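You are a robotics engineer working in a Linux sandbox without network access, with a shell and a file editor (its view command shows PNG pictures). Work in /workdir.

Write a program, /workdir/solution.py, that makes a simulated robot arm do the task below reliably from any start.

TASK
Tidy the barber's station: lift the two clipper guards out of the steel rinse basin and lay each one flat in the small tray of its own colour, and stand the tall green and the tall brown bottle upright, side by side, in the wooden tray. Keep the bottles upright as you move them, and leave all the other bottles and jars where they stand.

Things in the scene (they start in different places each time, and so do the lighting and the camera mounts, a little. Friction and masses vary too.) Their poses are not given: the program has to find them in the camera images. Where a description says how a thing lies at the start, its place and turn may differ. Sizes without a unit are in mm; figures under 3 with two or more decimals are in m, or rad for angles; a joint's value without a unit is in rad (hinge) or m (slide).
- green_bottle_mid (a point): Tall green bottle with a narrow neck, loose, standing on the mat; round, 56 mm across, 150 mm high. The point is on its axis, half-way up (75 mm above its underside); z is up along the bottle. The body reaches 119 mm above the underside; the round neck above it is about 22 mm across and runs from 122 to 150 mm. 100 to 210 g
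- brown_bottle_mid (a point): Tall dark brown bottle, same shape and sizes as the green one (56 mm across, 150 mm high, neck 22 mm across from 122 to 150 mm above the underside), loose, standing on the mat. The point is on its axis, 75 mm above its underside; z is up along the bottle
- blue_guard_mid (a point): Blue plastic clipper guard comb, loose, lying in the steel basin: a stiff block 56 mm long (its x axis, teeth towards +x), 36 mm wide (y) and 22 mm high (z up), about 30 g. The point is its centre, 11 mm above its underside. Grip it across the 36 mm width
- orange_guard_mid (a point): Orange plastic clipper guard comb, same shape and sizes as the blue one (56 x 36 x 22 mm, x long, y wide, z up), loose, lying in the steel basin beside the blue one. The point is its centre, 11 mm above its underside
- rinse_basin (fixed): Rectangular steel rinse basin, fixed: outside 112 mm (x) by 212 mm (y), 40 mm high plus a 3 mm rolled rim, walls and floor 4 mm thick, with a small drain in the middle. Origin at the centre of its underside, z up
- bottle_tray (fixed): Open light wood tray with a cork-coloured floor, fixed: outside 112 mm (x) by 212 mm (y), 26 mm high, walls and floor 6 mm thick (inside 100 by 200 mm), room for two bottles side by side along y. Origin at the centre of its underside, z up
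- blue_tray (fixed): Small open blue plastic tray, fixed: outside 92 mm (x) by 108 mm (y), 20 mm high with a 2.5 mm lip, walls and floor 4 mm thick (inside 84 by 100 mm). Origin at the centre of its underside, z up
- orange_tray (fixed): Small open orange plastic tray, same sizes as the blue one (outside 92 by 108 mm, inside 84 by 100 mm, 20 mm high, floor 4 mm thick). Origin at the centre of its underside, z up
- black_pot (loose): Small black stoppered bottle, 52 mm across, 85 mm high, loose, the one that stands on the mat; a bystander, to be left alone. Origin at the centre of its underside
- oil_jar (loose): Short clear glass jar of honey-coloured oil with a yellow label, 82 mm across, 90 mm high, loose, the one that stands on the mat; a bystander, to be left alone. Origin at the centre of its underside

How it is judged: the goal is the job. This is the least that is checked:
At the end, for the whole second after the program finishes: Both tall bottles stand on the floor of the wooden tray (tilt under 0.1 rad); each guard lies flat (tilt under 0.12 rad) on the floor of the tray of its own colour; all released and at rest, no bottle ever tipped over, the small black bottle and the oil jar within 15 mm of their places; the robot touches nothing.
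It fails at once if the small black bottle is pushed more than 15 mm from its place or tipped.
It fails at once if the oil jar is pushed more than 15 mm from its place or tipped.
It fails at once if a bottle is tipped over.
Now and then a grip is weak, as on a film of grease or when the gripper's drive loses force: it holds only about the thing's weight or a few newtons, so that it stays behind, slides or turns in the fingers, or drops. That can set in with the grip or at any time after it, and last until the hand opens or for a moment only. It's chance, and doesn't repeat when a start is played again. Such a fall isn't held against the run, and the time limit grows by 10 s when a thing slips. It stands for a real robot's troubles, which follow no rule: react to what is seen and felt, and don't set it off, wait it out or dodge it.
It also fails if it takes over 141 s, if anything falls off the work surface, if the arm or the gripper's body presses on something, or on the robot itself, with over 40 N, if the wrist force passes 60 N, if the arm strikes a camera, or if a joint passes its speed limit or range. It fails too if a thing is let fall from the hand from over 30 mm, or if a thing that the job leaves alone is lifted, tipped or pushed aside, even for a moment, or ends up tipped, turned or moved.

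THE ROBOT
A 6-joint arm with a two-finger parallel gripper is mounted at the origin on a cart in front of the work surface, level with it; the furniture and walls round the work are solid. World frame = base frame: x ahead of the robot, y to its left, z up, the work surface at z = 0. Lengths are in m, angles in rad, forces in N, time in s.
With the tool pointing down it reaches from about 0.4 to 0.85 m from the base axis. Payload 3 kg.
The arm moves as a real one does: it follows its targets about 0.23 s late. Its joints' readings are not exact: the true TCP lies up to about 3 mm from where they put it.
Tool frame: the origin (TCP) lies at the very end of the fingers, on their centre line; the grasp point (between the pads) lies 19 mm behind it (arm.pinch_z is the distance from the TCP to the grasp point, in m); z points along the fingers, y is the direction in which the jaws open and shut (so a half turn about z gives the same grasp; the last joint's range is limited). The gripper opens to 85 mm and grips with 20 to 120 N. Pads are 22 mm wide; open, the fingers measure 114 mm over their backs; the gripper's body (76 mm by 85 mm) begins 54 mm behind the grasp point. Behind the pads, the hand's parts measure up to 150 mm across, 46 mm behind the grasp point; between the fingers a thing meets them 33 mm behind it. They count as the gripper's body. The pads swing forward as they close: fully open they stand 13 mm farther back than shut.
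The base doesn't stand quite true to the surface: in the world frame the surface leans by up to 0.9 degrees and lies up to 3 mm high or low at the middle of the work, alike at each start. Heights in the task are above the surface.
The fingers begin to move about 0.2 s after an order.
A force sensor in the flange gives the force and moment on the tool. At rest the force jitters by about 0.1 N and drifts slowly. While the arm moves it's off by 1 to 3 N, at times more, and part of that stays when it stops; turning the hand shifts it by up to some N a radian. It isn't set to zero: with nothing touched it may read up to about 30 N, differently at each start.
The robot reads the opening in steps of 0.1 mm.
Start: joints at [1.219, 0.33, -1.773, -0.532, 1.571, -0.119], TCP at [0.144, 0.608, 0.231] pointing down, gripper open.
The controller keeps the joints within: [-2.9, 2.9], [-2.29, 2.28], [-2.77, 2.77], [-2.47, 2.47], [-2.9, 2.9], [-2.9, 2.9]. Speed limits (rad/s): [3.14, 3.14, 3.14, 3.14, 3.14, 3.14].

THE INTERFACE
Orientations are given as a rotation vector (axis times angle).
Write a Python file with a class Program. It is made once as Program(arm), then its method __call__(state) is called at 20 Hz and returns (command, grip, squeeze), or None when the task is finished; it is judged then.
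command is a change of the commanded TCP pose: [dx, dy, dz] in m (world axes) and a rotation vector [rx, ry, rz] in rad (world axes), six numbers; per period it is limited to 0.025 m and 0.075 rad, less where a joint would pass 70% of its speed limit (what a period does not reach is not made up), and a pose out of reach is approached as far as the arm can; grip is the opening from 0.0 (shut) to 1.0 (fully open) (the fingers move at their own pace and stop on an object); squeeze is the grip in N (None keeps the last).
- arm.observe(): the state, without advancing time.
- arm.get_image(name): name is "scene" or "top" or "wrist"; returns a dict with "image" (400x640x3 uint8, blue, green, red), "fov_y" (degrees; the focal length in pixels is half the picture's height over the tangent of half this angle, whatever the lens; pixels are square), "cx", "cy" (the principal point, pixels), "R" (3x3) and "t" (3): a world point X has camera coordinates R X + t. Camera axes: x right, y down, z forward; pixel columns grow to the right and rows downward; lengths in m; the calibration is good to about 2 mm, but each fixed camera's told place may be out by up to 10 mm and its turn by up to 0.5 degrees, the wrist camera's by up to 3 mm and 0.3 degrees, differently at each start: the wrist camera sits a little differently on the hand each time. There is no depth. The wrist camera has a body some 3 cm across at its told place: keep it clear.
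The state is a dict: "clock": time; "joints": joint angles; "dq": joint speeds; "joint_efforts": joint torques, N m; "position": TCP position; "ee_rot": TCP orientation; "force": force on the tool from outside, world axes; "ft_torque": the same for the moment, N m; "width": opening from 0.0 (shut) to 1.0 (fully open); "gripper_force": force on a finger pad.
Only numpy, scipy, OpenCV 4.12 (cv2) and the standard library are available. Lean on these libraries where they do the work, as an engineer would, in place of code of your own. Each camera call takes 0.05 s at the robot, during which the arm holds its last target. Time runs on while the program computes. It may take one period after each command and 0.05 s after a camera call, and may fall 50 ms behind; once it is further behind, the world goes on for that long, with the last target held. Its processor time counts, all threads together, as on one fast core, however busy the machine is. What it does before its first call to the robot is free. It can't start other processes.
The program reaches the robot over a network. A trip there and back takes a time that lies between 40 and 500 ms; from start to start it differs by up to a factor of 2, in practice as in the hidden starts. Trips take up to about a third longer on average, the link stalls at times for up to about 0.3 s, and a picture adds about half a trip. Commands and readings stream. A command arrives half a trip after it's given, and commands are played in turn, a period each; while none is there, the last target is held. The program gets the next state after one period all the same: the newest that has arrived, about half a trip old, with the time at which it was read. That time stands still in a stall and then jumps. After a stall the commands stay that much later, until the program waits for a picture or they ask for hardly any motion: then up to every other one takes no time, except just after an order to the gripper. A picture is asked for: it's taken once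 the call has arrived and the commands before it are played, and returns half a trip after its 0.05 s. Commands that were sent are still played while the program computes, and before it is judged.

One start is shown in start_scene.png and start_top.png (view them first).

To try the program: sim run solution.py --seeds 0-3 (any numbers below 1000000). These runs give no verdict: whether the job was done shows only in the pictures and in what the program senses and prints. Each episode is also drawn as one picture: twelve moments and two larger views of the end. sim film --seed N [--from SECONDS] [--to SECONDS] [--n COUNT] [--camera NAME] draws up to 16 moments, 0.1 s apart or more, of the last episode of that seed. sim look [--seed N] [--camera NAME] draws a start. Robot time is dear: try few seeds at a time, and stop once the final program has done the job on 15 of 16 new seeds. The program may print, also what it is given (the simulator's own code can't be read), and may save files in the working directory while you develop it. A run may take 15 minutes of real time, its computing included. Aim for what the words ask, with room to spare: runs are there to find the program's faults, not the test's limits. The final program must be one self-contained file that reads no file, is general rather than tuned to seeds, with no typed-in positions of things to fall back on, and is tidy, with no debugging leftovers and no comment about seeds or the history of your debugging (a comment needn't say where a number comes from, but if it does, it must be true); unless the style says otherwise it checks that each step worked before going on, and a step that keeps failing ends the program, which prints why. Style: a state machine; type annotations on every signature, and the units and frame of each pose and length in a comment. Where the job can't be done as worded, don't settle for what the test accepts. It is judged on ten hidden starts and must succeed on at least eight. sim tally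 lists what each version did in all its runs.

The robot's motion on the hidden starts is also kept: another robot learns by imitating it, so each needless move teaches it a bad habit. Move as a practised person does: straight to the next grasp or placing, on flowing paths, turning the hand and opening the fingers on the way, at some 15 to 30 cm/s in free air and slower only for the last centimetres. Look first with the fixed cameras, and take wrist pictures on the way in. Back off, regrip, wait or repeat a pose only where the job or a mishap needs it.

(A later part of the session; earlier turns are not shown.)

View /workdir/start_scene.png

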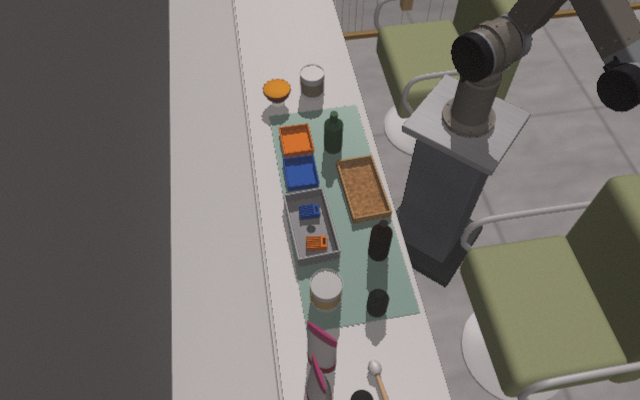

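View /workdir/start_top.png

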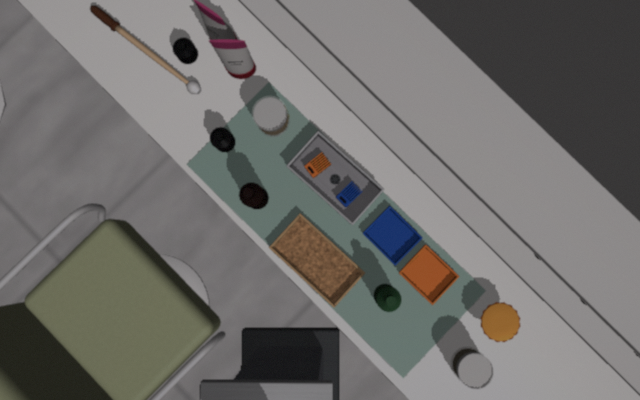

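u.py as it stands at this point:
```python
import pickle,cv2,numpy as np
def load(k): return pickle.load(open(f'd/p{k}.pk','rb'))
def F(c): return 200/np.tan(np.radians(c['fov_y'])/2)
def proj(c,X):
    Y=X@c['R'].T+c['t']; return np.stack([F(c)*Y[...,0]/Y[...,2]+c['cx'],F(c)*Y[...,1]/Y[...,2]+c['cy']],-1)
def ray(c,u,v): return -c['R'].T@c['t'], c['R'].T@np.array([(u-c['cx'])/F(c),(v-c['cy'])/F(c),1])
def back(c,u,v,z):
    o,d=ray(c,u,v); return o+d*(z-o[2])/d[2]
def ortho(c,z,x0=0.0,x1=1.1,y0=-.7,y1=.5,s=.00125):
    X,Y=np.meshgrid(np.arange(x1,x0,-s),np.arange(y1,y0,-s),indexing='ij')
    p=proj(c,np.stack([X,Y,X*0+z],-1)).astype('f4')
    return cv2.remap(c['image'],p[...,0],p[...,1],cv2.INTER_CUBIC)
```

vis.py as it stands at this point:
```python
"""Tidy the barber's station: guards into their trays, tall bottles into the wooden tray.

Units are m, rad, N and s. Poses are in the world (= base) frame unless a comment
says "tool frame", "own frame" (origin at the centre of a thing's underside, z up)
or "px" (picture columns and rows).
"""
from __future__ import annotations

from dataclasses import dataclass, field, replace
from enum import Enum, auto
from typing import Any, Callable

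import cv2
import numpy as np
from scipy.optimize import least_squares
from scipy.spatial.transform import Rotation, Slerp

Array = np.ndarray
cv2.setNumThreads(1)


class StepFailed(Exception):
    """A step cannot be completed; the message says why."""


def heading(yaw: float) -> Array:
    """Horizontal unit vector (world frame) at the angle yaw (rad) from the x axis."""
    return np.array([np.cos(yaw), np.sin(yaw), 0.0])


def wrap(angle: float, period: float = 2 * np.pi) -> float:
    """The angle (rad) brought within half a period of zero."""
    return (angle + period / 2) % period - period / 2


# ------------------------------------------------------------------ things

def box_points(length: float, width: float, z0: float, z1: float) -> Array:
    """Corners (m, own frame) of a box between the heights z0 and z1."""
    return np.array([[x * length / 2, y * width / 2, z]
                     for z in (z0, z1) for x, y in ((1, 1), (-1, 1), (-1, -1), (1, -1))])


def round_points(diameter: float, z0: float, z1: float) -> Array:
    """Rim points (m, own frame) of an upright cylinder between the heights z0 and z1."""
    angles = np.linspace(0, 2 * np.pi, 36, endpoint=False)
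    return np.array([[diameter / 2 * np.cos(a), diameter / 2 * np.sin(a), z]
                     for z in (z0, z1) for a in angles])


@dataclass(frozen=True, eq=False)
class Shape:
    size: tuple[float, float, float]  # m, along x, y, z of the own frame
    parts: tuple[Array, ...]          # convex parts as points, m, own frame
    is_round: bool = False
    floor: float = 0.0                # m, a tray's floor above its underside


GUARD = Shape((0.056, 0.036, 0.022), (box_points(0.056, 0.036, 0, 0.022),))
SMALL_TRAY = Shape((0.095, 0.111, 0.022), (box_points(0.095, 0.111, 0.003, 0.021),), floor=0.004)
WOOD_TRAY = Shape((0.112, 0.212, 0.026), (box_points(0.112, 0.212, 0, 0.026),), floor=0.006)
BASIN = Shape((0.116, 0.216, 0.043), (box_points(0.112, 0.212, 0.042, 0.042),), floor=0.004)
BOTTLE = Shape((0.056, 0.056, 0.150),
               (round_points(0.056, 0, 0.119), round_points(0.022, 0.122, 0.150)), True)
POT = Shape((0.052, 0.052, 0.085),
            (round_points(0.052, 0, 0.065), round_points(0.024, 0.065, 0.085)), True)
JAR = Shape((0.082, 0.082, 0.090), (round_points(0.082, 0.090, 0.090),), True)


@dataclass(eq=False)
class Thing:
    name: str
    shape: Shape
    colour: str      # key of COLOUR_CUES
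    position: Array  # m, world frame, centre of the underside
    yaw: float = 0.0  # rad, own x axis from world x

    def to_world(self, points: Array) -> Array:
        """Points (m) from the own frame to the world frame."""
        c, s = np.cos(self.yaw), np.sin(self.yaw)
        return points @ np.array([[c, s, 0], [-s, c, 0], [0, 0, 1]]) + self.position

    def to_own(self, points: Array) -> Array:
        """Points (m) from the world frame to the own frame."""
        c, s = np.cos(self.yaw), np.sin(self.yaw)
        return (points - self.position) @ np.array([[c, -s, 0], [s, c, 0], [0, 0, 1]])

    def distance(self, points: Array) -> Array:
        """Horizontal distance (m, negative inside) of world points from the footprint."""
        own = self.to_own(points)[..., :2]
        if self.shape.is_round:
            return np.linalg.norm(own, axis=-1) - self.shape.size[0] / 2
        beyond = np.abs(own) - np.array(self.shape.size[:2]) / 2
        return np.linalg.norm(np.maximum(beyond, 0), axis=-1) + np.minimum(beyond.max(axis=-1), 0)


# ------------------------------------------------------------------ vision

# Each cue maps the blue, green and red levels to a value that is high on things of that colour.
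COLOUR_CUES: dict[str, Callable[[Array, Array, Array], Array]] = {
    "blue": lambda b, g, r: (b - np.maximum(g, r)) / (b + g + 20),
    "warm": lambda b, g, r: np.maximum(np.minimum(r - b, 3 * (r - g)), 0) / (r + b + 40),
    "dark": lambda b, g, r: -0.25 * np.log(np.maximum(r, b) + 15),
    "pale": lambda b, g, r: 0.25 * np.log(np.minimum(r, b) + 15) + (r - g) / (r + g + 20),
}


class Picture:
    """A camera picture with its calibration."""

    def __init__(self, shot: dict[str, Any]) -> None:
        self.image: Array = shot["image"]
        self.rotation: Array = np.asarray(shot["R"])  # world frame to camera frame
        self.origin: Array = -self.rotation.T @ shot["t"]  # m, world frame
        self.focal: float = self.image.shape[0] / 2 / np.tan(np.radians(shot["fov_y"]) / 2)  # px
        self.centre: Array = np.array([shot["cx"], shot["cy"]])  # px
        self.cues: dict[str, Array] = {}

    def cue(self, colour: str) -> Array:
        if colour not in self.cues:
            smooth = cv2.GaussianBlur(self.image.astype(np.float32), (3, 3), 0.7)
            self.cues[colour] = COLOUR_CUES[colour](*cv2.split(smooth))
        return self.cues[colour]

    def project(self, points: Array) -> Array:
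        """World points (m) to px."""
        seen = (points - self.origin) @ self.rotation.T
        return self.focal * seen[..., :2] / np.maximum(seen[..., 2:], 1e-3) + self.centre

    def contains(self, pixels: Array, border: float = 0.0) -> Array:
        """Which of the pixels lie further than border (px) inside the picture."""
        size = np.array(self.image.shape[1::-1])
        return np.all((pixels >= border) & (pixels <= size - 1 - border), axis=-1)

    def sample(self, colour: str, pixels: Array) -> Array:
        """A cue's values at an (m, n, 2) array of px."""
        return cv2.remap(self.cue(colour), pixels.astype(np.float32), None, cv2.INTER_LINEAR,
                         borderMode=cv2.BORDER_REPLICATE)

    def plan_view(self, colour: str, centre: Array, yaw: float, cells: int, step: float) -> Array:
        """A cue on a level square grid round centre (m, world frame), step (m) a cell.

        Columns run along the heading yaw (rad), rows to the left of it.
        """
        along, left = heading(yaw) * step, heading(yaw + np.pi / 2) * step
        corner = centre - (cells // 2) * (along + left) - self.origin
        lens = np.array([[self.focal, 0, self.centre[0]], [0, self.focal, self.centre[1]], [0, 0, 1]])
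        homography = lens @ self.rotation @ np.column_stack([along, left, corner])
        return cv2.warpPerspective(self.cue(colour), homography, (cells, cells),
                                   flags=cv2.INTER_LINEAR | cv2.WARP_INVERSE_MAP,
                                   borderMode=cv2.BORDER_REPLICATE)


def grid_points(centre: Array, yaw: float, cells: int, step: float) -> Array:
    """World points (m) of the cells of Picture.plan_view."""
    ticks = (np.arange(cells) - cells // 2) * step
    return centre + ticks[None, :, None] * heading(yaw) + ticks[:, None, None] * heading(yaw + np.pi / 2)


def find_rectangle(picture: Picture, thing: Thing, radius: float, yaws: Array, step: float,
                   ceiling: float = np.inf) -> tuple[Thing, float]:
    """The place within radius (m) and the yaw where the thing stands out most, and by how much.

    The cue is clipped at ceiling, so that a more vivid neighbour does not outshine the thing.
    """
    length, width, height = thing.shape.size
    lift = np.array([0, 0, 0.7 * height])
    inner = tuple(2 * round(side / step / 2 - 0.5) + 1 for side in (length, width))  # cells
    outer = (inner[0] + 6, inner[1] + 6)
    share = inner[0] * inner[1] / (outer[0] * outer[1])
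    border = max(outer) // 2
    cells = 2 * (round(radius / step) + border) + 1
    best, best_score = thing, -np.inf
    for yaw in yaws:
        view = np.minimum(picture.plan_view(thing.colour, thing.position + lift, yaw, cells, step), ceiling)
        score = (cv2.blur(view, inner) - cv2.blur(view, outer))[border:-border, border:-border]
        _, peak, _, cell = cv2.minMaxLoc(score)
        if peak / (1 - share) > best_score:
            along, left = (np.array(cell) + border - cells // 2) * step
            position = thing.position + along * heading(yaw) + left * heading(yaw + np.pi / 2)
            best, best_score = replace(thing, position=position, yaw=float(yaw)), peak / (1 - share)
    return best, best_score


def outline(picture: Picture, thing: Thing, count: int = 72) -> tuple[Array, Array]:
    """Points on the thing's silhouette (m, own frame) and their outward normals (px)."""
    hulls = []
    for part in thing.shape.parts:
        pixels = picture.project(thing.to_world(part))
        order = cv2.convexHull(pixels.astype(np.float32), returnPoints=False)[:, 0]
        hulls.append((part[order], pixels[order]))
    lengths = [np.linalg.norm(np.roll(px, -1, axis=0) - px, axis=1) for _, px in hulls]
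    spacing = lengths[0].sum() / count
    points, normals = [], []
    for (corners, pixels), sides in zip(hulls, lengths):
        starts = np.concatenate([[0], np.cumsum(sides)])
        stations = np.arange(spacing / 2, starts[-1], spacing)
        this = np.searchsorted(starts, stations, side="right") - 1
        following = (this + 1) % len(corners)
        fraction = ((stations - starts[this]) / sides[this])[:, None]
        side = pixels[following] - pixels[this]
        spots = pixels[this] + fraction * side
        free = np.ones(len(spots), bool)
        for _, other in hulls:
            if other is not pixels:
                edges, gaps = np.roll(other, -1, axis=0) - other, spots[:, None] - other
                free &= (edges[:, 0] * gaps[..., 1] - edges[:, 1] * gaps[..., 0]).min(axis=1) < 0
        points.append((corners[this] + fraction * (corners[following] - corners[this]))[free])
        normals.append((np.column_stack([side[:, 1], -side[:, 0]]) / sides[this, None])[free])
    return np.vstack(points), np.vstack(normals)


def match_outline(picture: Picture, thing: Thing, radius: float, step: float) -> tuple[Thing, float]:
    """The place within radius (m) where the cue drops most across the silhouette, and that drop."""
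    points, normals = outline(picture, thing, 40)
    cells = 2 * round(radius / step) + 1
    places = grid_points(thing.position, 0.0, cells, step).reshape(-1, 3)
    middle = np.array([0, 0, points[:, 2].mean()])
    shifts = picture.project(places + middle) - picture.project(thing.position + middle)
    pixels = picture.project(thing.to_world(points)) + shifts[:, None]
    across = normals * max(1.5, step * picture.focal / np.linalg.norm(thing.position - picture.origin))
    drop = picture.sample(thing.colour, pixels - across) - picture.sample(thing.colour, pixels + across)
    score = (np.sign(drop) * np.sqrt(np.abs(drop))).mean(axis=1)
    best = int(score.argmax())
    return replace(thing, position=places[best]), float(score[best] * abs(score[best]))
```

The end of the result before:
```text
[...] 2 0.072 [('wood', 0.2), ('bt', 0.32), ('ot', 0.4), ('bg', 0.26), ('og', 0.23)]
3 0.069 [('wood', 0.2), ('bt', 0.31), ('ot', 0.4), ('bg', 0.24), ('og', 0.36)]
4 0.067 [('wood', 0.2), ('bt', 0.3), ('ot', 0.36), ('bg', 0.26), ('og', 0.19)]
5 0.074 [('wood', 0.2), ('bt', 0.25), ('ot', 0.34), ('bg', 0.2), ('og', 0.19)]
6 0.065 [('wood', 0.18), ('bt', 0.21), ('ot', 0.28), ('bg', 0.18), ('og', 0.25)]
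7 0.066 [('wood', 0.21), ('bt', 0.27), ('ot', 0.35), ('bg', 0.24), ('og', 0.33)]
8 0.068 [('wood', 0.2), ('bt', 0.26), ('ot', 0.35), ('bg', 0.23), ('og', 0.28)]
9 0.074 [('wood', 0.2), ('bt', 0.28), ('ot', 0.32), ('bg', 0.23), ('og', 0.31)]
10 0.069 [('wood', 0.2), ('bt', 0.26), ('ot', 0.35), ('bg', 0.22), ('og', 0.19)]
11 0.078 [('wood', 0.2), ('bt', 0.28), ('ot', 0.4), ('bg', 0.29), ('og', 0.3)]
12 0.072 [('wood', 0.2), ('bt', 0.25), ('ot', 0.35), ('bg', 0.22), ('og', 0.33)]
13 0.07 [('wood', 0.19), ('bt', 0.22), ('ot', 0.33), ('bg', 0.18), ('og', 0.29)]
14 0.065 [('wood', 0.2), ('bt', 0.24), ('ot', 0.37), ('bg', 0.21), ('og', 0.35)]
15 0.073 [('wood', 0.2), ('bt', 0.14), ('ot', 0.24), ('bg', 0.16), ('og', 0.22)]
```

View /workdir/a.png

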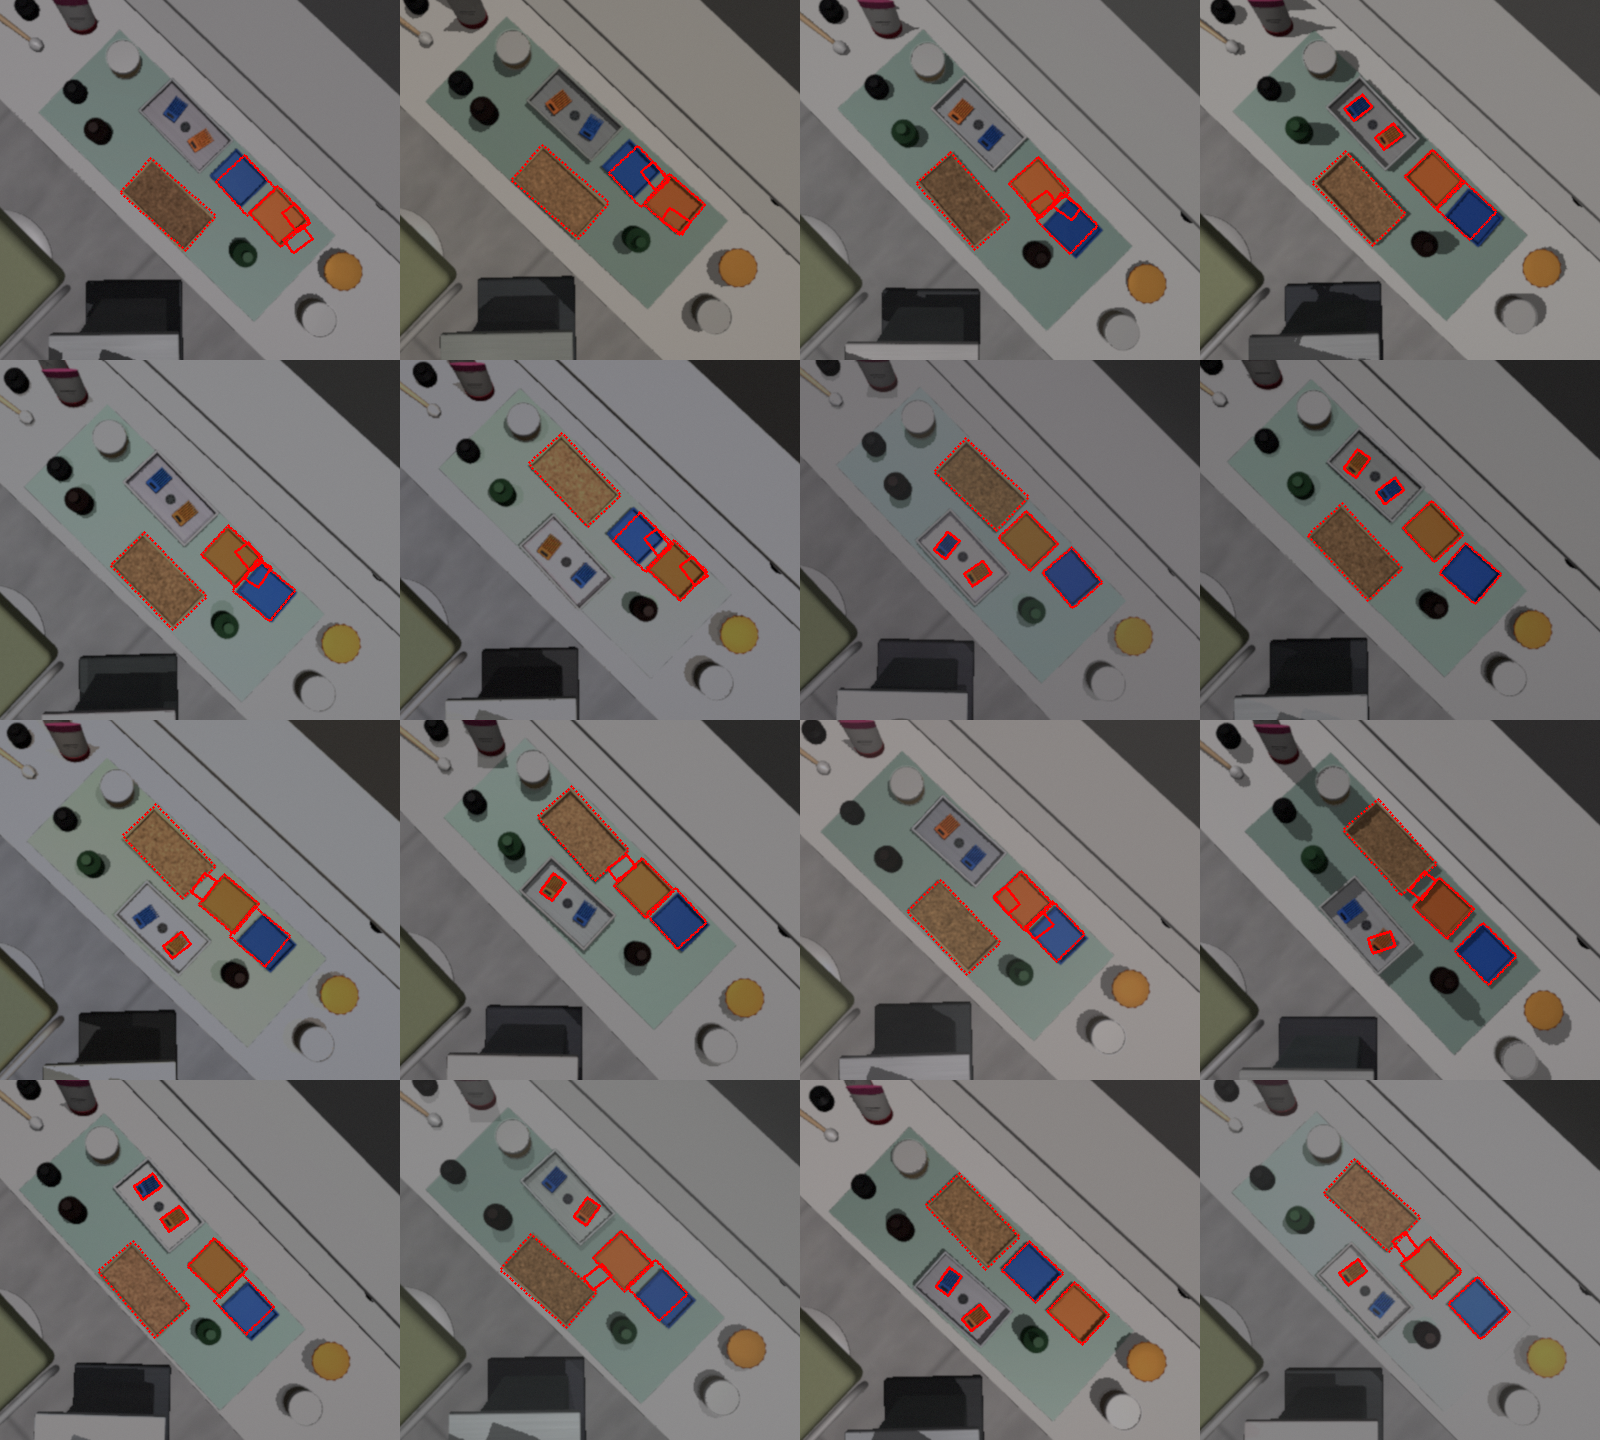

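```bash
cd /workdir; python3 - <<'E'
s=open('vis.py').read()
s=s.replace('''(b - np.maximum(g, r)) / (b + g + 20)''','''np.maximum(b - np.maximum(g, r), 0) / (b + g + 20)''')
a=s.index('    outer = (inner[0]'); b=s.index('def outline')
s=s[:a]+'''    reach_x, reach_y = inner[0] // 2 + 2, inner[1] // 2 + 2  # cells from the centre to the strips beside it
    border = max(reach_x, reach_y) + 1
    cells = 2 * (round(radius / step) + border) + 1

    def shifted(values: Array, dx: int, dy: int) -> Array:
        return values[border + dy:cells - border + dy, border + dx:cells - border + dx]

    best, best_score = thing, -np.inf
    for yaw in yaws:
        view = np.minimum(picture.plan_view(thing.colour, thing.position + lift, yaw, cells, step), ceiling)
        ends, flanks = cv2.blur(view, (3, inner[1])), cv2.blur(view, (inner[0], 3))
        strips = np.array([shifted(ends, reach_x, 0), shifted(ends, -reach_x, 0),
                           shifted(flanks, 0, reach_y), shifted(flanks, 0, -reach_y)])
        score = shifted(cv2.blur(view, inner), 0, 0) - (strips.mean(axis=0) + strips.max(axis=0)) / 2
        _, peak, _, cell = cv2.minMaxLoc(score)
        if peak > best_score:
            along, left = (np.array(cell) + border - cells // 2) * step
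            position = thing.position + along * heading(yaw) + left * heading(yaw + np.pi / 2)
            best, best_score = replace(thing, position=position, yaw=float(yaw)), peak
    return best, best_score


'''+s[b:]
s+='''

def find_dark_spots(picture: Picture, centre: Array, radius: float, diameter: float, step: float,
                    least: float) -> list[Array]:
    """World points (m) within radius of centre, level with it, that are darker by least than all round."""
    cells = 2 * round(radius / step) + 1
    view = cv2.GaussianBlur(picture.plan_view("dark", centre, 0.0, cells, step), (0, 0), diameter / step / 8)
    reach = round(0.85 * diameter / step)
    ring = np.array([np.roll(view, (round(reach * np.sin(a)), round(reach * np.cos(a))), axis=(0, 1))
                     for a in np.linspace(0, 2 * np.pi, 12, endpoint=False)])
    score = cv2.GaussianBlur(view - np.sort(ring, axis=0)[-3], (0, 0), diameter / step / 8)
    peaks = (score == cv2.dilate(score, np.ones((2 * reach + 1,) * 2, np.uint8))) & (score > least)
    return list(grid_points(centre, 0.0, cells, step)[peaks][np.argsort(-score[peaks])])
'''
open('vis.py','w').write(s)
E
cat > t1.py <<'E'
from vis import *
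import u,time
def survey(top,scene):
    mid=top.origin - top.rotation[2]*top.origin[2]/top.rotation[2,2]
    A=np.radians(np.arange(0,180,6)); out=[]
    w,s=find_rectangle(top,Thing('wood',WOOD_TRAY,'warm',mid),.45,A,.006,.22); out.append((w,s))
    near=w.yaw+np.radians(np.arange(-12,13,3))
    b,s=find_rectangle(top,Thing('bt',SMALL_TRAY,'blue',w.position),.45,near,.004); out.append((b,s))
    o,s=find_rectangle(top,Thing('ot',SMALL_TRAY,'warm',b.position),.2,near,.004); out.append((o,s))
    g1,s=find_rectangle(top,Thing('bg',GUARD,'blue',w.position),.3,A[::2],.004); out.append((g1,s))
    g,s=find_rectangle(top,Thing('og',GUARD,'warm',g1.position),.14,A[::2],.004); out.append((g,s))
    ws,s=match_outline(scene,b,.04,.003); off=ws.position-b.position
    print('off',off.round(3),round(s,2))
    dr=find_dark_spots(top,(g.position+g1.position)/2+[0,0,.004],.04,.022,.002,.03)
    out.append((Thing('basin',BASIN,'pale',dr[0]*[1,1,0],w.yaw),len(dr)))
    for p in find_dark_spots(top,w.position+[0,0,.07],.5,.056,.006,.08):
        p=p*[1,1,0]; r=[]
        for sh in (BOTTLE,POT):
            t,s1=match_outline(top,Thing('b' if sh is BOTTLE else 'p',sh,'dark',p),.018,.003)
            t2,s2=match_outline(scene,replace(t,position=t.position+off),.012,.003)
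            r.append((s1+s2,t,s1,s2))
        print('   ',p.round(2),[(round(x[2],2),round(x[3],2)) for x in r])
        s,t,_,_=max(r,key=lambda x:x[0]); out.append((t,s))
    t,s=match_outline(scene,Thing('jar',JAR,'pale',(w.position+g.position)/2),.36,.006); t.position=t.position-off; out.append((t,s))
    return out
def draw(im,p,t,k=1,col=(0,0,255)):
    pts,n=outline(p,t)
    for q in p.project(t.to_world(pts)): cv2.circle(im,tuple(np.round((q+.5)*k-.5).astype(int)),1,col,-1)
if __name__=='__main__':
  ims=[]
  for k in range(16):
    d=u.load(k); top,sc=Picture(d['top']),Picture(d['scene']); t0=time.process_time()
    r=survey(top,sc); print(k,round(time.process_time()-t0,3),[(t.name,round(s,2)) for t,s in r])
    im=top.image.copy()
    for t,s in r: draw(im,top,t,1,(0,255,255) if t.name=='b' else (0,0,255))
    ims.append(im[40:400,160:560])
  cv2.imwrite('a.png',np.vstack([np.hstack(ims[i:i+4]) for i in range(0,16,4)]))
E
python3 t1.py
```

View /workdir/a.png

```text
off [-0.003  0.     0.   ] 0.19
    [0.73 0.07 0.  ] [(0.09, 0.05), (0.3, 0.31)]
    [0.93 0.18 0.  ] [(0.05, 0.01), (0.2, 0.13)]
    [0.64 0.01 0.  ] [(0.27, 0.26), (0.19, 0.18)]
    [ 0.36 -0.31  0.  ] [(0.23, 0.23), (0.15, 0.18)]
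    [ 0.23 -0.46  0.  ] [(0.01, 0.03), (0.01, 0.03)]
    [0.11 0.35 0.  ] [(0.0, 0.0), (0.01, 0.0)]
    [0.52 0.32 0.  ] [(0.01, 0.0), (0.01, 0.0)]
    [0.01 0.35 0.  ] [(0.0, 0.0), (0.0, 0.0)]
    [0.1  0.12 0.  ] [(0.01, 0.03), (0.02, 0.03)]
    [ 0.96 -0.47  0.  ] [(0.0, 0.0), (0.0, 0.0)]
    [ 0.78 -0.07  0.  ] [(0.0, 0.0), (0.01, 0.01)]
    [0.3  0.11 0.  ] [(0.01, 0.04), (0.01, 0.02)]
    [0.38 0.19 0.  ] [(0.0, 0.0), (0.01, 0.0)]
0 0.357 [('wood', 0.19), ('bt', 0.2), ('ot', 0.35), ('bg', 0.2), ('og', 0.31), ('basin', 3), ('p', 0.61), ('p', 0.33), ('b', 0.53), ('b', 0.46), ('p', 0.04), ('p', 0.01), ('p', 0.01), ('p', 0.0), ('p', 0.05), ('p', 0.0), ('p', 0.02), ('b', 0.04), ('p', 0.01), ('jar', 0.08)]
off [ 0.015 -0.012  0.   ] 0.25
    [0.93 0.2  0.  ] [(0.06, 0.06), (0.19, 0.2)]
    [0.74 0.1  0.  ] [(0.08, 0.08), (0.26, 0.25)]
    [0.66 0.05 0.  ] [(0.22, 0.2), (0.17, 0.15)]
    [ 0.37 -0.29  0.  ] [(0.18, 0.2), (0.15, 0.18)]
    [ 0.21 -0.43  0.  ] [(0.01, 0.02), (0.01, 0.02)]
    [0.11 0.38 0.  ] [(0.0, 0.0), (0.0, 0.0)]
    [0.77 0.   0.  ] [(0.02, 0.0), (0.03, 0.01)]
    [ 0.98 -0.43  0.  ] [(0.0, 0.0), (0.0, 0.0)]
    [0.51 0.34 0.  ] [(0.01, 0.0), (0.01, 0.0)]
    [ 0.79 -0.62  0.  ] [(0.0, 0.0), (0.0, 0.0)]
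1 0.217 [('wood', 0.19), ('bt', 0.22), ('ot', 0.36), ('bg', 0.19), ('og', 0.33), ('basin', 2), ('p', 0.39), ('p', 0.5), ('b', 0.42), ('b', 0.38), ('p', 0.04), ('p', 0.01), ('p', 0.03), ('p', 0.0), ('p', 0.01), ('p', 0.0), ('jar', 0.08)]
off [-0.027  0.     0.   ] 0.18
    [0.94 0.19 0.  ] [(0.07, 0.01), (0.21, 0.06)]
    [0.76 0.08 0.  ] [(0.09, 0.03), (0.28, 0.15)]
    [ 0.38 -0.29  0.  ] [(0.22, 0.15), (0.19, 0.1)]
    [0.65 0.01 0.  ] [(0.2, 0.13), (0.13, 0.07)]
    [0.13 0.38 0.  ] [(0.0, 0.0), (0.0, 0.0)]
    [ 0.23 -0.45  0.  ] [(0.0, 0.02), (0.01, 0.02)]
    [0.04 0.37 0.  ] [(0.0, 0.0), (0.0, 0.0)]
    [0.53 0.34 0.  ] [(0.01, 0.0), (0.01, 0.0)]
2 0.199 [('wood', 0.19), ('bt', 0.24), ('ot', 0.37), ('bg', 0.22), ('og', 0.34), ('basin', 2), ('p', 0.27), ('p', 0.43), ('b', 0.37), ('b', 0.32), ('b', 0.0), ('p', 0.03), ('p', 0.0), ('p', 0.01), ('jar', 0.08)]
off [-0.006  0.015  0.   ] 0.22
    [0.95 0.19 0.  ] [(0.07, 0.08), (0.2, 0.18)]
    [0.75 0.08 0.  ] [(0.09, 0.07), (0.27, 0.24)]
    [ 0.38 -0.27  0.  ] [(0.22, 0.22), (0.22, 0.16)]
    [0.65 0.01 0.  ] [(0.21, 0.17), (0.15, 0.12)]
    [0.12 0.38 0.  ] [(0.01, 0.0), (0.01, 0.0)]
    [0.03 0.37 0.  ] [(0.0, 0.0), (0.0, 0.0)]
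    [ 0.23 -0.45  0.  ] [(0.0, 0.02), (0.01, 0.01)]
    [0.53 0.34 0.  ] [(0.02, 0.0), (0.02, 0.0)]
    [0.39 0.21 0.  ] [(0.0, 0.0), (0.01, 0.0)]
    [ 0.8  -0.08  0.  ] [(0.04, 0.01), (0.05, 0.01)]
    [0.85 0.16 0.  ] [(0.0, 0.0), (0.0, 0.0)]
    [0.9  0.06 0.  ] [(0.03, 0.02), (0.03, 0.02)]
    [ 0.22 -0.53  0.  ] [(0.01, 0.01), (0.02, 0.02)]
3 0.214 [('wood', 0.18), ('bt', 0.23), ('ot', 0.38), ('bg', 0.22), ('og', 0.32), ('basin', 4), ('p', 0.38), ('p', 0.52), ('b', 0.44), ('b', 0.38), ('p', 0.01), ('p', 0.01), ('b', 0.02), ('p', 0.02), ('p', 0.01), ('p', 0.06), ('b', 0.01), ('b', 0.05), ('p', 0.05), ('jar', 0.08)]
off [-0.009 -0.021  0.   ] 0.16
    [0.72 0.1  0.  ] [(0.08, 0.07), (0.28, 0.11)]
    [0.93 0.19 0.  ] [(0.05, 0.0), (0.19, 0.01)]
    [0.64 0.04 0.  ] [(0.26, 0.17), (0.21, 0.12)]
    [ 0.36 -0.27  0.  ] [(0.19, 0.17), (0.2, 0.13)]
    [ 0.22 -0.44  0.  ] [(0.0, 0.0), (0.01, 0.02)]
    [0.52 0.33 0.  ] [(0.01, 0.0), (0.01, 0.0)]
    [ 0.75 -0.03  0.  ] [(0.01, 0.0), (0.01, 0.01)]
    [0.39 0.2  0.  ] [(0.0, 0.0), (0.0, 0.02)]
    [0.31 0.13 0.  ] [(0.01, 0.02), (0.02, 0.01)]
    [ 0.95 -0.46  0.  ] [(0.0, 0.0), (0.0, 0.0)]
    [ 0.79 -0.62  0.  ] [(0.0, 0.0), (0.0, 0.0)]
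4 0.217 [('wood', 0.2), ('bt', 0.23), ('ot', 0.33), ('bg', 0.19), ('og', 0.32), ('basin', 3), ('p', 0.38), ('p', 0.2), ('b', 0.43), ('b', 0.37), ('p', 0.03), ('p', 0.01), ('p', 0.02), ('p', 0.02), ('b', 0.03), ('b', 0.0), ('p', 0.0), ('jar', 0.07)]
off [ 0.    -0.015  0.   ] 0.25
    [0.75 0.09 0.  ] [(0.09, 0.07), (0.27, 0.29)]
    [0.94 0.19 0.  ] [(0.06, 0.02), (0.18, 0.07)]
    [ 0.37 -0.31  0.  ] [(0.23, 0.28), (0.24, 0.25)]
    [0.64 0.   0.  ] [(0.23, 0.22), (0.17, 0.18)]
    [0.51 0.33 0.  ] [(0.01, 0.0), (0.01, 0.0)]
    [ 0.23 -0.45  0.  ] [(0.01, 0.02), (0.02, 0.02)]
    [ 0.76 -0.66  0.  ] [(0.0, 0.0), (0.0, 0.0)]
    [ 0.78 -0.06  0.  ] [(0.01, 0.0), (0.01, 0.0)]
    [0.38 0.2  0.  ] [(0.0, -0.0), (0.01, -0.0)]
    [1.02 0.13 0.  ] [(0.03, 0.05), (0.06, 0.06)]
5 0.209 [('wood', 0.2), ('bt', 0.22), ('ot', 0.33), ('bg', 0.19), ('og', 0.3), ('basin', 3), ('p', 0.56), ('p', 0.25), ('b', 0.51), ('b', 0.45), ('p', 0.01), ('p', 0.04), ('p', 0.0), ('p', 0.01), ('p', 0.0), ('p', 0.11), ('jar', 0.1)]
off [0.006 0.    0.   ] 0.22
    [0.94 0.19 0.  ] [(0.05, 0.03), (0.16, 0.16)]
    [0.74 0.07 0.  ] [(0.06, 0.04), (0.18, 0.2)]
    [0.64 0.01 0.  ] [(0.17, 0.17), (0.11, 0.11)]
    [ 0.36 -0.31  0.  ] [(0.14, 0.16), (0.1, 0.13)]
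    [0.5  0.31 0.  ] [(0.0, 0.0), (0.01, 0.0)]
    [ 0.23 -0.46  0.  ] [(0.0, 0.0), (0.01, 0.02)]
    [ 0.76 -0.04  0.  ] [(0.01, 0.0), (0.02, 0.0)]
    [0.39 0.19 0.  ] [(0.0, 0.02), (0.0, 0.0)]
    [0.3  0.11 0.  ] [(0.0, 0.0), (0.01, 0.0)]
6 0.207 [('wood', 0.17), ('bt', 0.2), ('ot', 0.26), ('bg', 0.17), ('og', 0.22), ('basin', 2), ('p', 0.32), ('p', 0.38), ('b', 0.34), ('b', 0.31), ('p', 0.01), ('p', 0.02), ('p', 0.02), ('b', 0.02), ('p', 0.01), ('jar', 0.07)]
off [-0.018  0.006  0.   ] 0.2
    [0.94 0.19 0.  ] [(0.06, 0.02), (0.19, 0.08)]
    [0.75 0.06 0.  ] [(0.08, 0.06), (0.28, 0.22)]
    [ 0.37 -0.31  0.  ] [(0.25, 0.16), (0.19, 0.15)]
    [ 0.64 -0.02  0.  ] [(0.21, 0.15), (0.18, 0.11)]
    [ 0.23 -0.45  0.  ] [(0.01, 0.02), (0.01, 0.02)]
    [0.12 0.36 0.  ] [(0.0, 0.0), (0.01, 0.0)]
    [0.04 0.36 0.  ] [(0.0, 0.0), (0.0, 0.0)]
    [0.52 0.33 0.  ] [(0.01, 0.0), (0.01, 0.0)]
    [ 0.79 -0.06  0.  ] [(0.0, 0.0), (0.01, 0.01)]
    [ 0.99 -0.44  0.  ] [(0.0, 0.0), (0.0, 0.0)]
    [0.4  0.21 0.  ] [(0.0, 0.0), (0.01, 0.0)]
    [ 0.8  -0.63  0.  ] [(0.0, 0.0), (0.0, 0.0)]
    [ 0.33 -0.5   0.  ] [(0.0, 0.0), (0.01, 0.02)]
7 0.219 [('wood', 0.2), ('bt', 0.25), ('ot', 0.32), ('bg', 0.22), ('og', 0.32), ('basin', 3), ('p', 0.27), ('p', 0.51), ('b', 0.41), ('b', 0.36), ('p', 0.04), ('p', 0.01), ('p', 0.01), ('p', 0.01), ('p', 0.02), ('p', 0.0), ('p', 0.01), ('b', 0.0), ('p', 0.02), ('jar', 0.1)]
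off [0.012 0.    0.   ] 0.18
    [0.94 0.19 0.  ] [(0.06, 0.01), (0.2, 0.13)]
    [0.73 0.08 0.  ] [(0.09, 0.05), (0.28, 0.18)]
    [ 0.36 -0.3   0.  ] [(0.23, 0.16), (0.23, 0.11)]
    [0.62 0.02 0.  ] [(0.22, 0.15), (0.15, 0.09)]
    [ 0.22 -0.45  0.  ] [(0.0, 0.01), (0.01, 0.02)]
    [0.52 0.34 0.  ] [(0.01, 0.0), (0.01, 0.0)]
    [ 0.77 -0.07  0.  ] [(0.01, 0.0), (0.01, 0.0)]
    [0.38 0.2  0.  ] [(0.0, 0.0), (0.0, 0.0)]
    [0.3  0.12 0.  ] [(0.01, 0.04), (0.01, 0.02)]
    [ 0.79 -0.66  0.  ] [(0.0, 0.0), (0.0, 0.0)]
    [ 0.46 -0.64  0.  ] [(0.0, 0.0), (0.01, 0.0)]
8 0.211 [('wood', 0.19), ('bt', 0.22), ('ot', 0.33), ('bg', 0.18), ('og', 0.3), ('basin', 2), ('p', 0.32), ('p', 0.46), ('b', 0.39), ('b', 0.37), ('p', 0.03), ('b', 0.02), ('b', 0.01), ('p', 0.01), ('b', 0.04), ('p', 0.0), ('p', 0.01), ('jar', 0.07)]
off [-0.018  0.003  0.   ] 0.21
    [0.95 0.19 0.  ] [(0.06, 0.01), (0.2, 0.08)]
    [0.77 0.1  0.  ] [(0.1, 0.08), (0.28, 0.28)]
    [ 0.41 -0.28  0.  ] [(0.23, 0.25), (0.23, 0.21)]
    [0.65 0.01 0.  ] [(0.22, 0.19), (0.14, 0.15)]
    [ 0.81 -0.05  0.  ] [(0.02, 0.0), (0.03, 0.0)]
    [0.52 0.34 0.  ] [(0.01, 0.0), (0.01, 0.0)]
    [1.04 0.14 0.  ] [(0.03, 0.03), (0.06, 0.02)]
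    [ 0.78 -0.66  0.  ] [(0.0, 0.0), (0.0, 0.0)]
    [0.39 0.2  0.  ] [(0.0, 0.0), (0.01, 0.0)]
    [0.3  0.13 0.  ] [(0.01, 0.04), (0.01, 0.0)]
9 0.202 [('wood', 0.19), ('bt', 0.23), ('ot', 0.3), ('bg', 0.19), ('og', 0.29), ('basin', 3), ('p', 0.28), ('p', 0.56), ('b', 0.49), ('b', 0.41), ('p', 0.03), ('p', 0.01), ('p', 0.07), ('b', 0.0), ('p', 0.01), ('b', 0.05), ('jar', 0.11)]
off [-0.006  0.     0.   ] 0.15
    [0.95 0.2  0.  ] [(0.05, 0.04), (0.15, 0.09)]
    [0.74 0.1  0.  ] [(0.05, 0.04), (0.19, 0.17)]
    [0.63 0.03 0.  ] [(0.18, 0.14), (0.12, 0.09)]
    [ 0.36 -0.27  0.  ] [(0.15, 0.13), (0.11, 0.08)]
    [ 0.23 -0.44  0.  ] [(0.01, 0.02), (0.02, 0.04)]
    [0.11 0.37 0.  ] [(0.0, 0.0), (0.0, 0.0)]
    [0.   0.37 0.  ] [(0.0, 0.0), (0.0, 0.0)]
    [0.52 0.34 0.  ] [(0.01, 0.0), (0.01, 0.0)]
    [ 0.96 -0.46  0.  ] [(0.0, 0.0), (0.0, 0.0)]
10 0.191 [('wood', 0.19), ('bt', 0.17), ('ot', 0.34), ('bg', 0.16), ('og', 0.27), ('basin', 2), ('p', 0.23), ('p', 0.35), ('b', 0.32), ('b', 0.27), ('p', 0.05), ('p', 0.0), ('p', 0.0), ('b', 0.01), ('p', 0.0), ('jar', 0.08)]
off [ 0.    -0.009  0.   ] 0.31
    [0.92 0.19 0.  ] [(0.11, 0.02), (0.19, 0.09)]
    [0.74 0.05 0.  ] [(0.1, 0.09), (0.26, 0.24)]
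    [ 0.35 -0.32  0.  ] [(0.2, 0.24), (0.2, 0.14)]
    [ 0.62 -0.02  0.  ] [(0.21, 0.16), (0.15, 0.1)]
    [0.47 0.3  0.  ] [(0.01, -0.0), (0.01, -0.0)]
    [ 0.44 -0.64  0.  ] [(0.0, 0.0), (0.01, 0.0)]
    [1.01 0.14 0.  ] [(0.03, 0.05), (0.06, 0.02)]
    [0.38 0.21 0.  ] [(0.0, 0.0), (0.01, 0.01)]
    [0.28 0.12 0.  ] [(0.01, 0.01), (0.01, 0.0)]
    [ 0.73 -0.69  0.  ] [(0.0, 0.0), (0.0, 0.0)]
11 0.219 [('wood', 0.2), ('bt', 0.25), ('ot', 0.36), ('bg', 0.23), ('og', 0.34), ('basin', 2), ('p', 0.28), ('p', 0.5), ('b', 0.44), ('b', 0.37), ('p', 0.01), ('p', 0.01), ('p', 0.08), ('p', 0.02), ('b', 0.01), ('p', 0.0), ('jar', 0.08)]
off [ 0.    -0.012  0.   ] 0.17
    [0.73 0.14 0.  ] [(0.08, 0.06), (0.28, 0.28)]
    [0.94 0.2  0.  ] [(0.07, 0.05), (0.19, 0.2)]
    [0.64 0.08 0.  ] [(0.25, 0.24), (0.22, 0.21)]
    [ 0.37 -0.23  0.  ] [(0.22, 0.17), (0.18, 0.11)]
    [ 0.22 -0.43  0.  ] [(0.01, 0.02), (0.02, 0.03)]
    [0.77 0.01 0.  ] [(0.01, 0.0), (0.01, 0.01)]
    [ 0.96 -0.46  0.  ] [(0.0, 0.0), (0.0, 0.0)]
    [0.51 0.33 0.  ] [(0.01, 0.0), (0.01, 0.0)]
    [ 0.83 -0.59  0.  ] [(0.0, 0.0), (0.0, 0.0)]
    [0.38 0.2  0.  ] [(0.0, 0.0), (0.01, 0.0)]
    [0.3  0.13 0.  ] [(0.01, 0.0), (0.01, 0.0)]
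    [0.17 0.41 0.  ] [(0.0, -0.0), (0.0, -0.0)]
12 0.197 [('wood', 0.19), ('bt', 0.21), ('ot', 0.34), ('bg', 0.2), ('og', 0.31), ('basin', 3), ('p', 0.56), ('p', 0.39), ('b', 0.49), ('b', 0.38), ('p', 0.05), ('p', 0.01), ('p', 0.0), ('p', 0.01), ('b', 0.0), ('p', 0.01), ('p', 0.01), ('p', 0.0), ('jar', 0.08)]
off [-0.015 -0.006  0.   ] 0.28
    [0.73 0.13 0.  ] [(0.06, 0.06), (0.19, 0.3)]
    [0.63 0.02 0.  ] [(0.18, 0.24), (0.12, 0.18)]
    [0.95 0.2  0.  ] [(0.05, 0.05), (0.15, 0.2)]
    [ 0.37 -0.25  0.  ] [(0.15, 0.22), (0.1, 0.17)]
    [ 0.24 -0.44  0.  ] [(0.01, 0.03), (0.01, 0.03)]
13 0.175 [('wood', 0.19), ('bt', 0.18), ('ot', 0.31), ('bg', 0.15), ('og', 0.26), ('basin', 3), ('p', 0.49), ('b', 0.42), ('p', 0.34), ('b', 0.37), ('p', 0.05), ('jar', 0.08)]
off [0.003 0.    0.   ] 0.17
    [0.94 0.21 0.  ] [(0.07, 0.03), (0.18, 0.12)]
    [0.72 0.11 0.  ] [(0.08, 0.04), (0.29, 0.15)]
    [0.62 0.02 0.  ] [(0.24, 0.13), (0.17, 0.09)]
    [ 0.37 -0.27  0.  ] [(0.21, 0.13), (0.15, 0.09)]
    [ 0.23 -0.44  0.  ] [(0.02, 0.02), (0.03, 0.05)]
    [0.51 0.34 0.  ] [(0.02, 0.0), (0.01, 0.0)]
    [ 0.35 -0.49  0.  ] [(0.01, 0.01), (0.01, 0.02)]
    [0.32 0.15 0.  ] [(0.01, 0.0), (0.01, 0.01)]
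    [1.02 0.16 0.  ] [(0.02, 0.04), (0.04, 0.04)]
14 0.203 [('wood', 0.19), ('bt', 0.21), ('ot', 0.34), ('bg', 0.19), ('og', 0.32), ('basin', 3), ('p', 0.31), ('p', 0.44), ('b', 0.38), ('b', 0.33), ('p', 0.08), ('b', 0.02), ('p', 0.04), ('p', 0.02), ('p', 0.08), ('jar', 0.08)]
off [-0.003  0.006  0.   ] 0.28
    [0.72 0.11 0.  ] [(0.06, 0.08), (0.18, 0.27)]
    [0.94 0.2  0.  ] [(0.05, 0.05), (0.13, 0.16)]
    [ 0.36 -0.26  0.  ] [(0.16, 0.25), (0.12, 0.22)]
    [0.62 0.02 0.  ] [(0.15, 0.21), (0.09, 0.18)]
    [ 0.23 -0.44  0.  ] [(0.01, 0.02), (0.01, 0.03)]
    [0.51 0.32 0.  ] [(0.0, 0.0), (0.01, 0.0)]
    [ 0.79 -0.64  0.  ] [(0.0, 0.0), (0.0, 0.0)]
    [ 0.77 -0.04  0.  ] [(0.0, 0.0), (0.01, 0.0)]
15 0.209 [('wood', 0.19), ('bt', 0.13), ('ot', 0.22), ('bg', 0.14), ('og', 0.21), ('basin', 1), ('p', 0.45), ('p', 0.29), ('b', 0.42), ('b', 0.36), ('p', 0.04), ('p', 0.01), ('p', 0.0), ('p', 0.01), ('jar', 0.11)]
```

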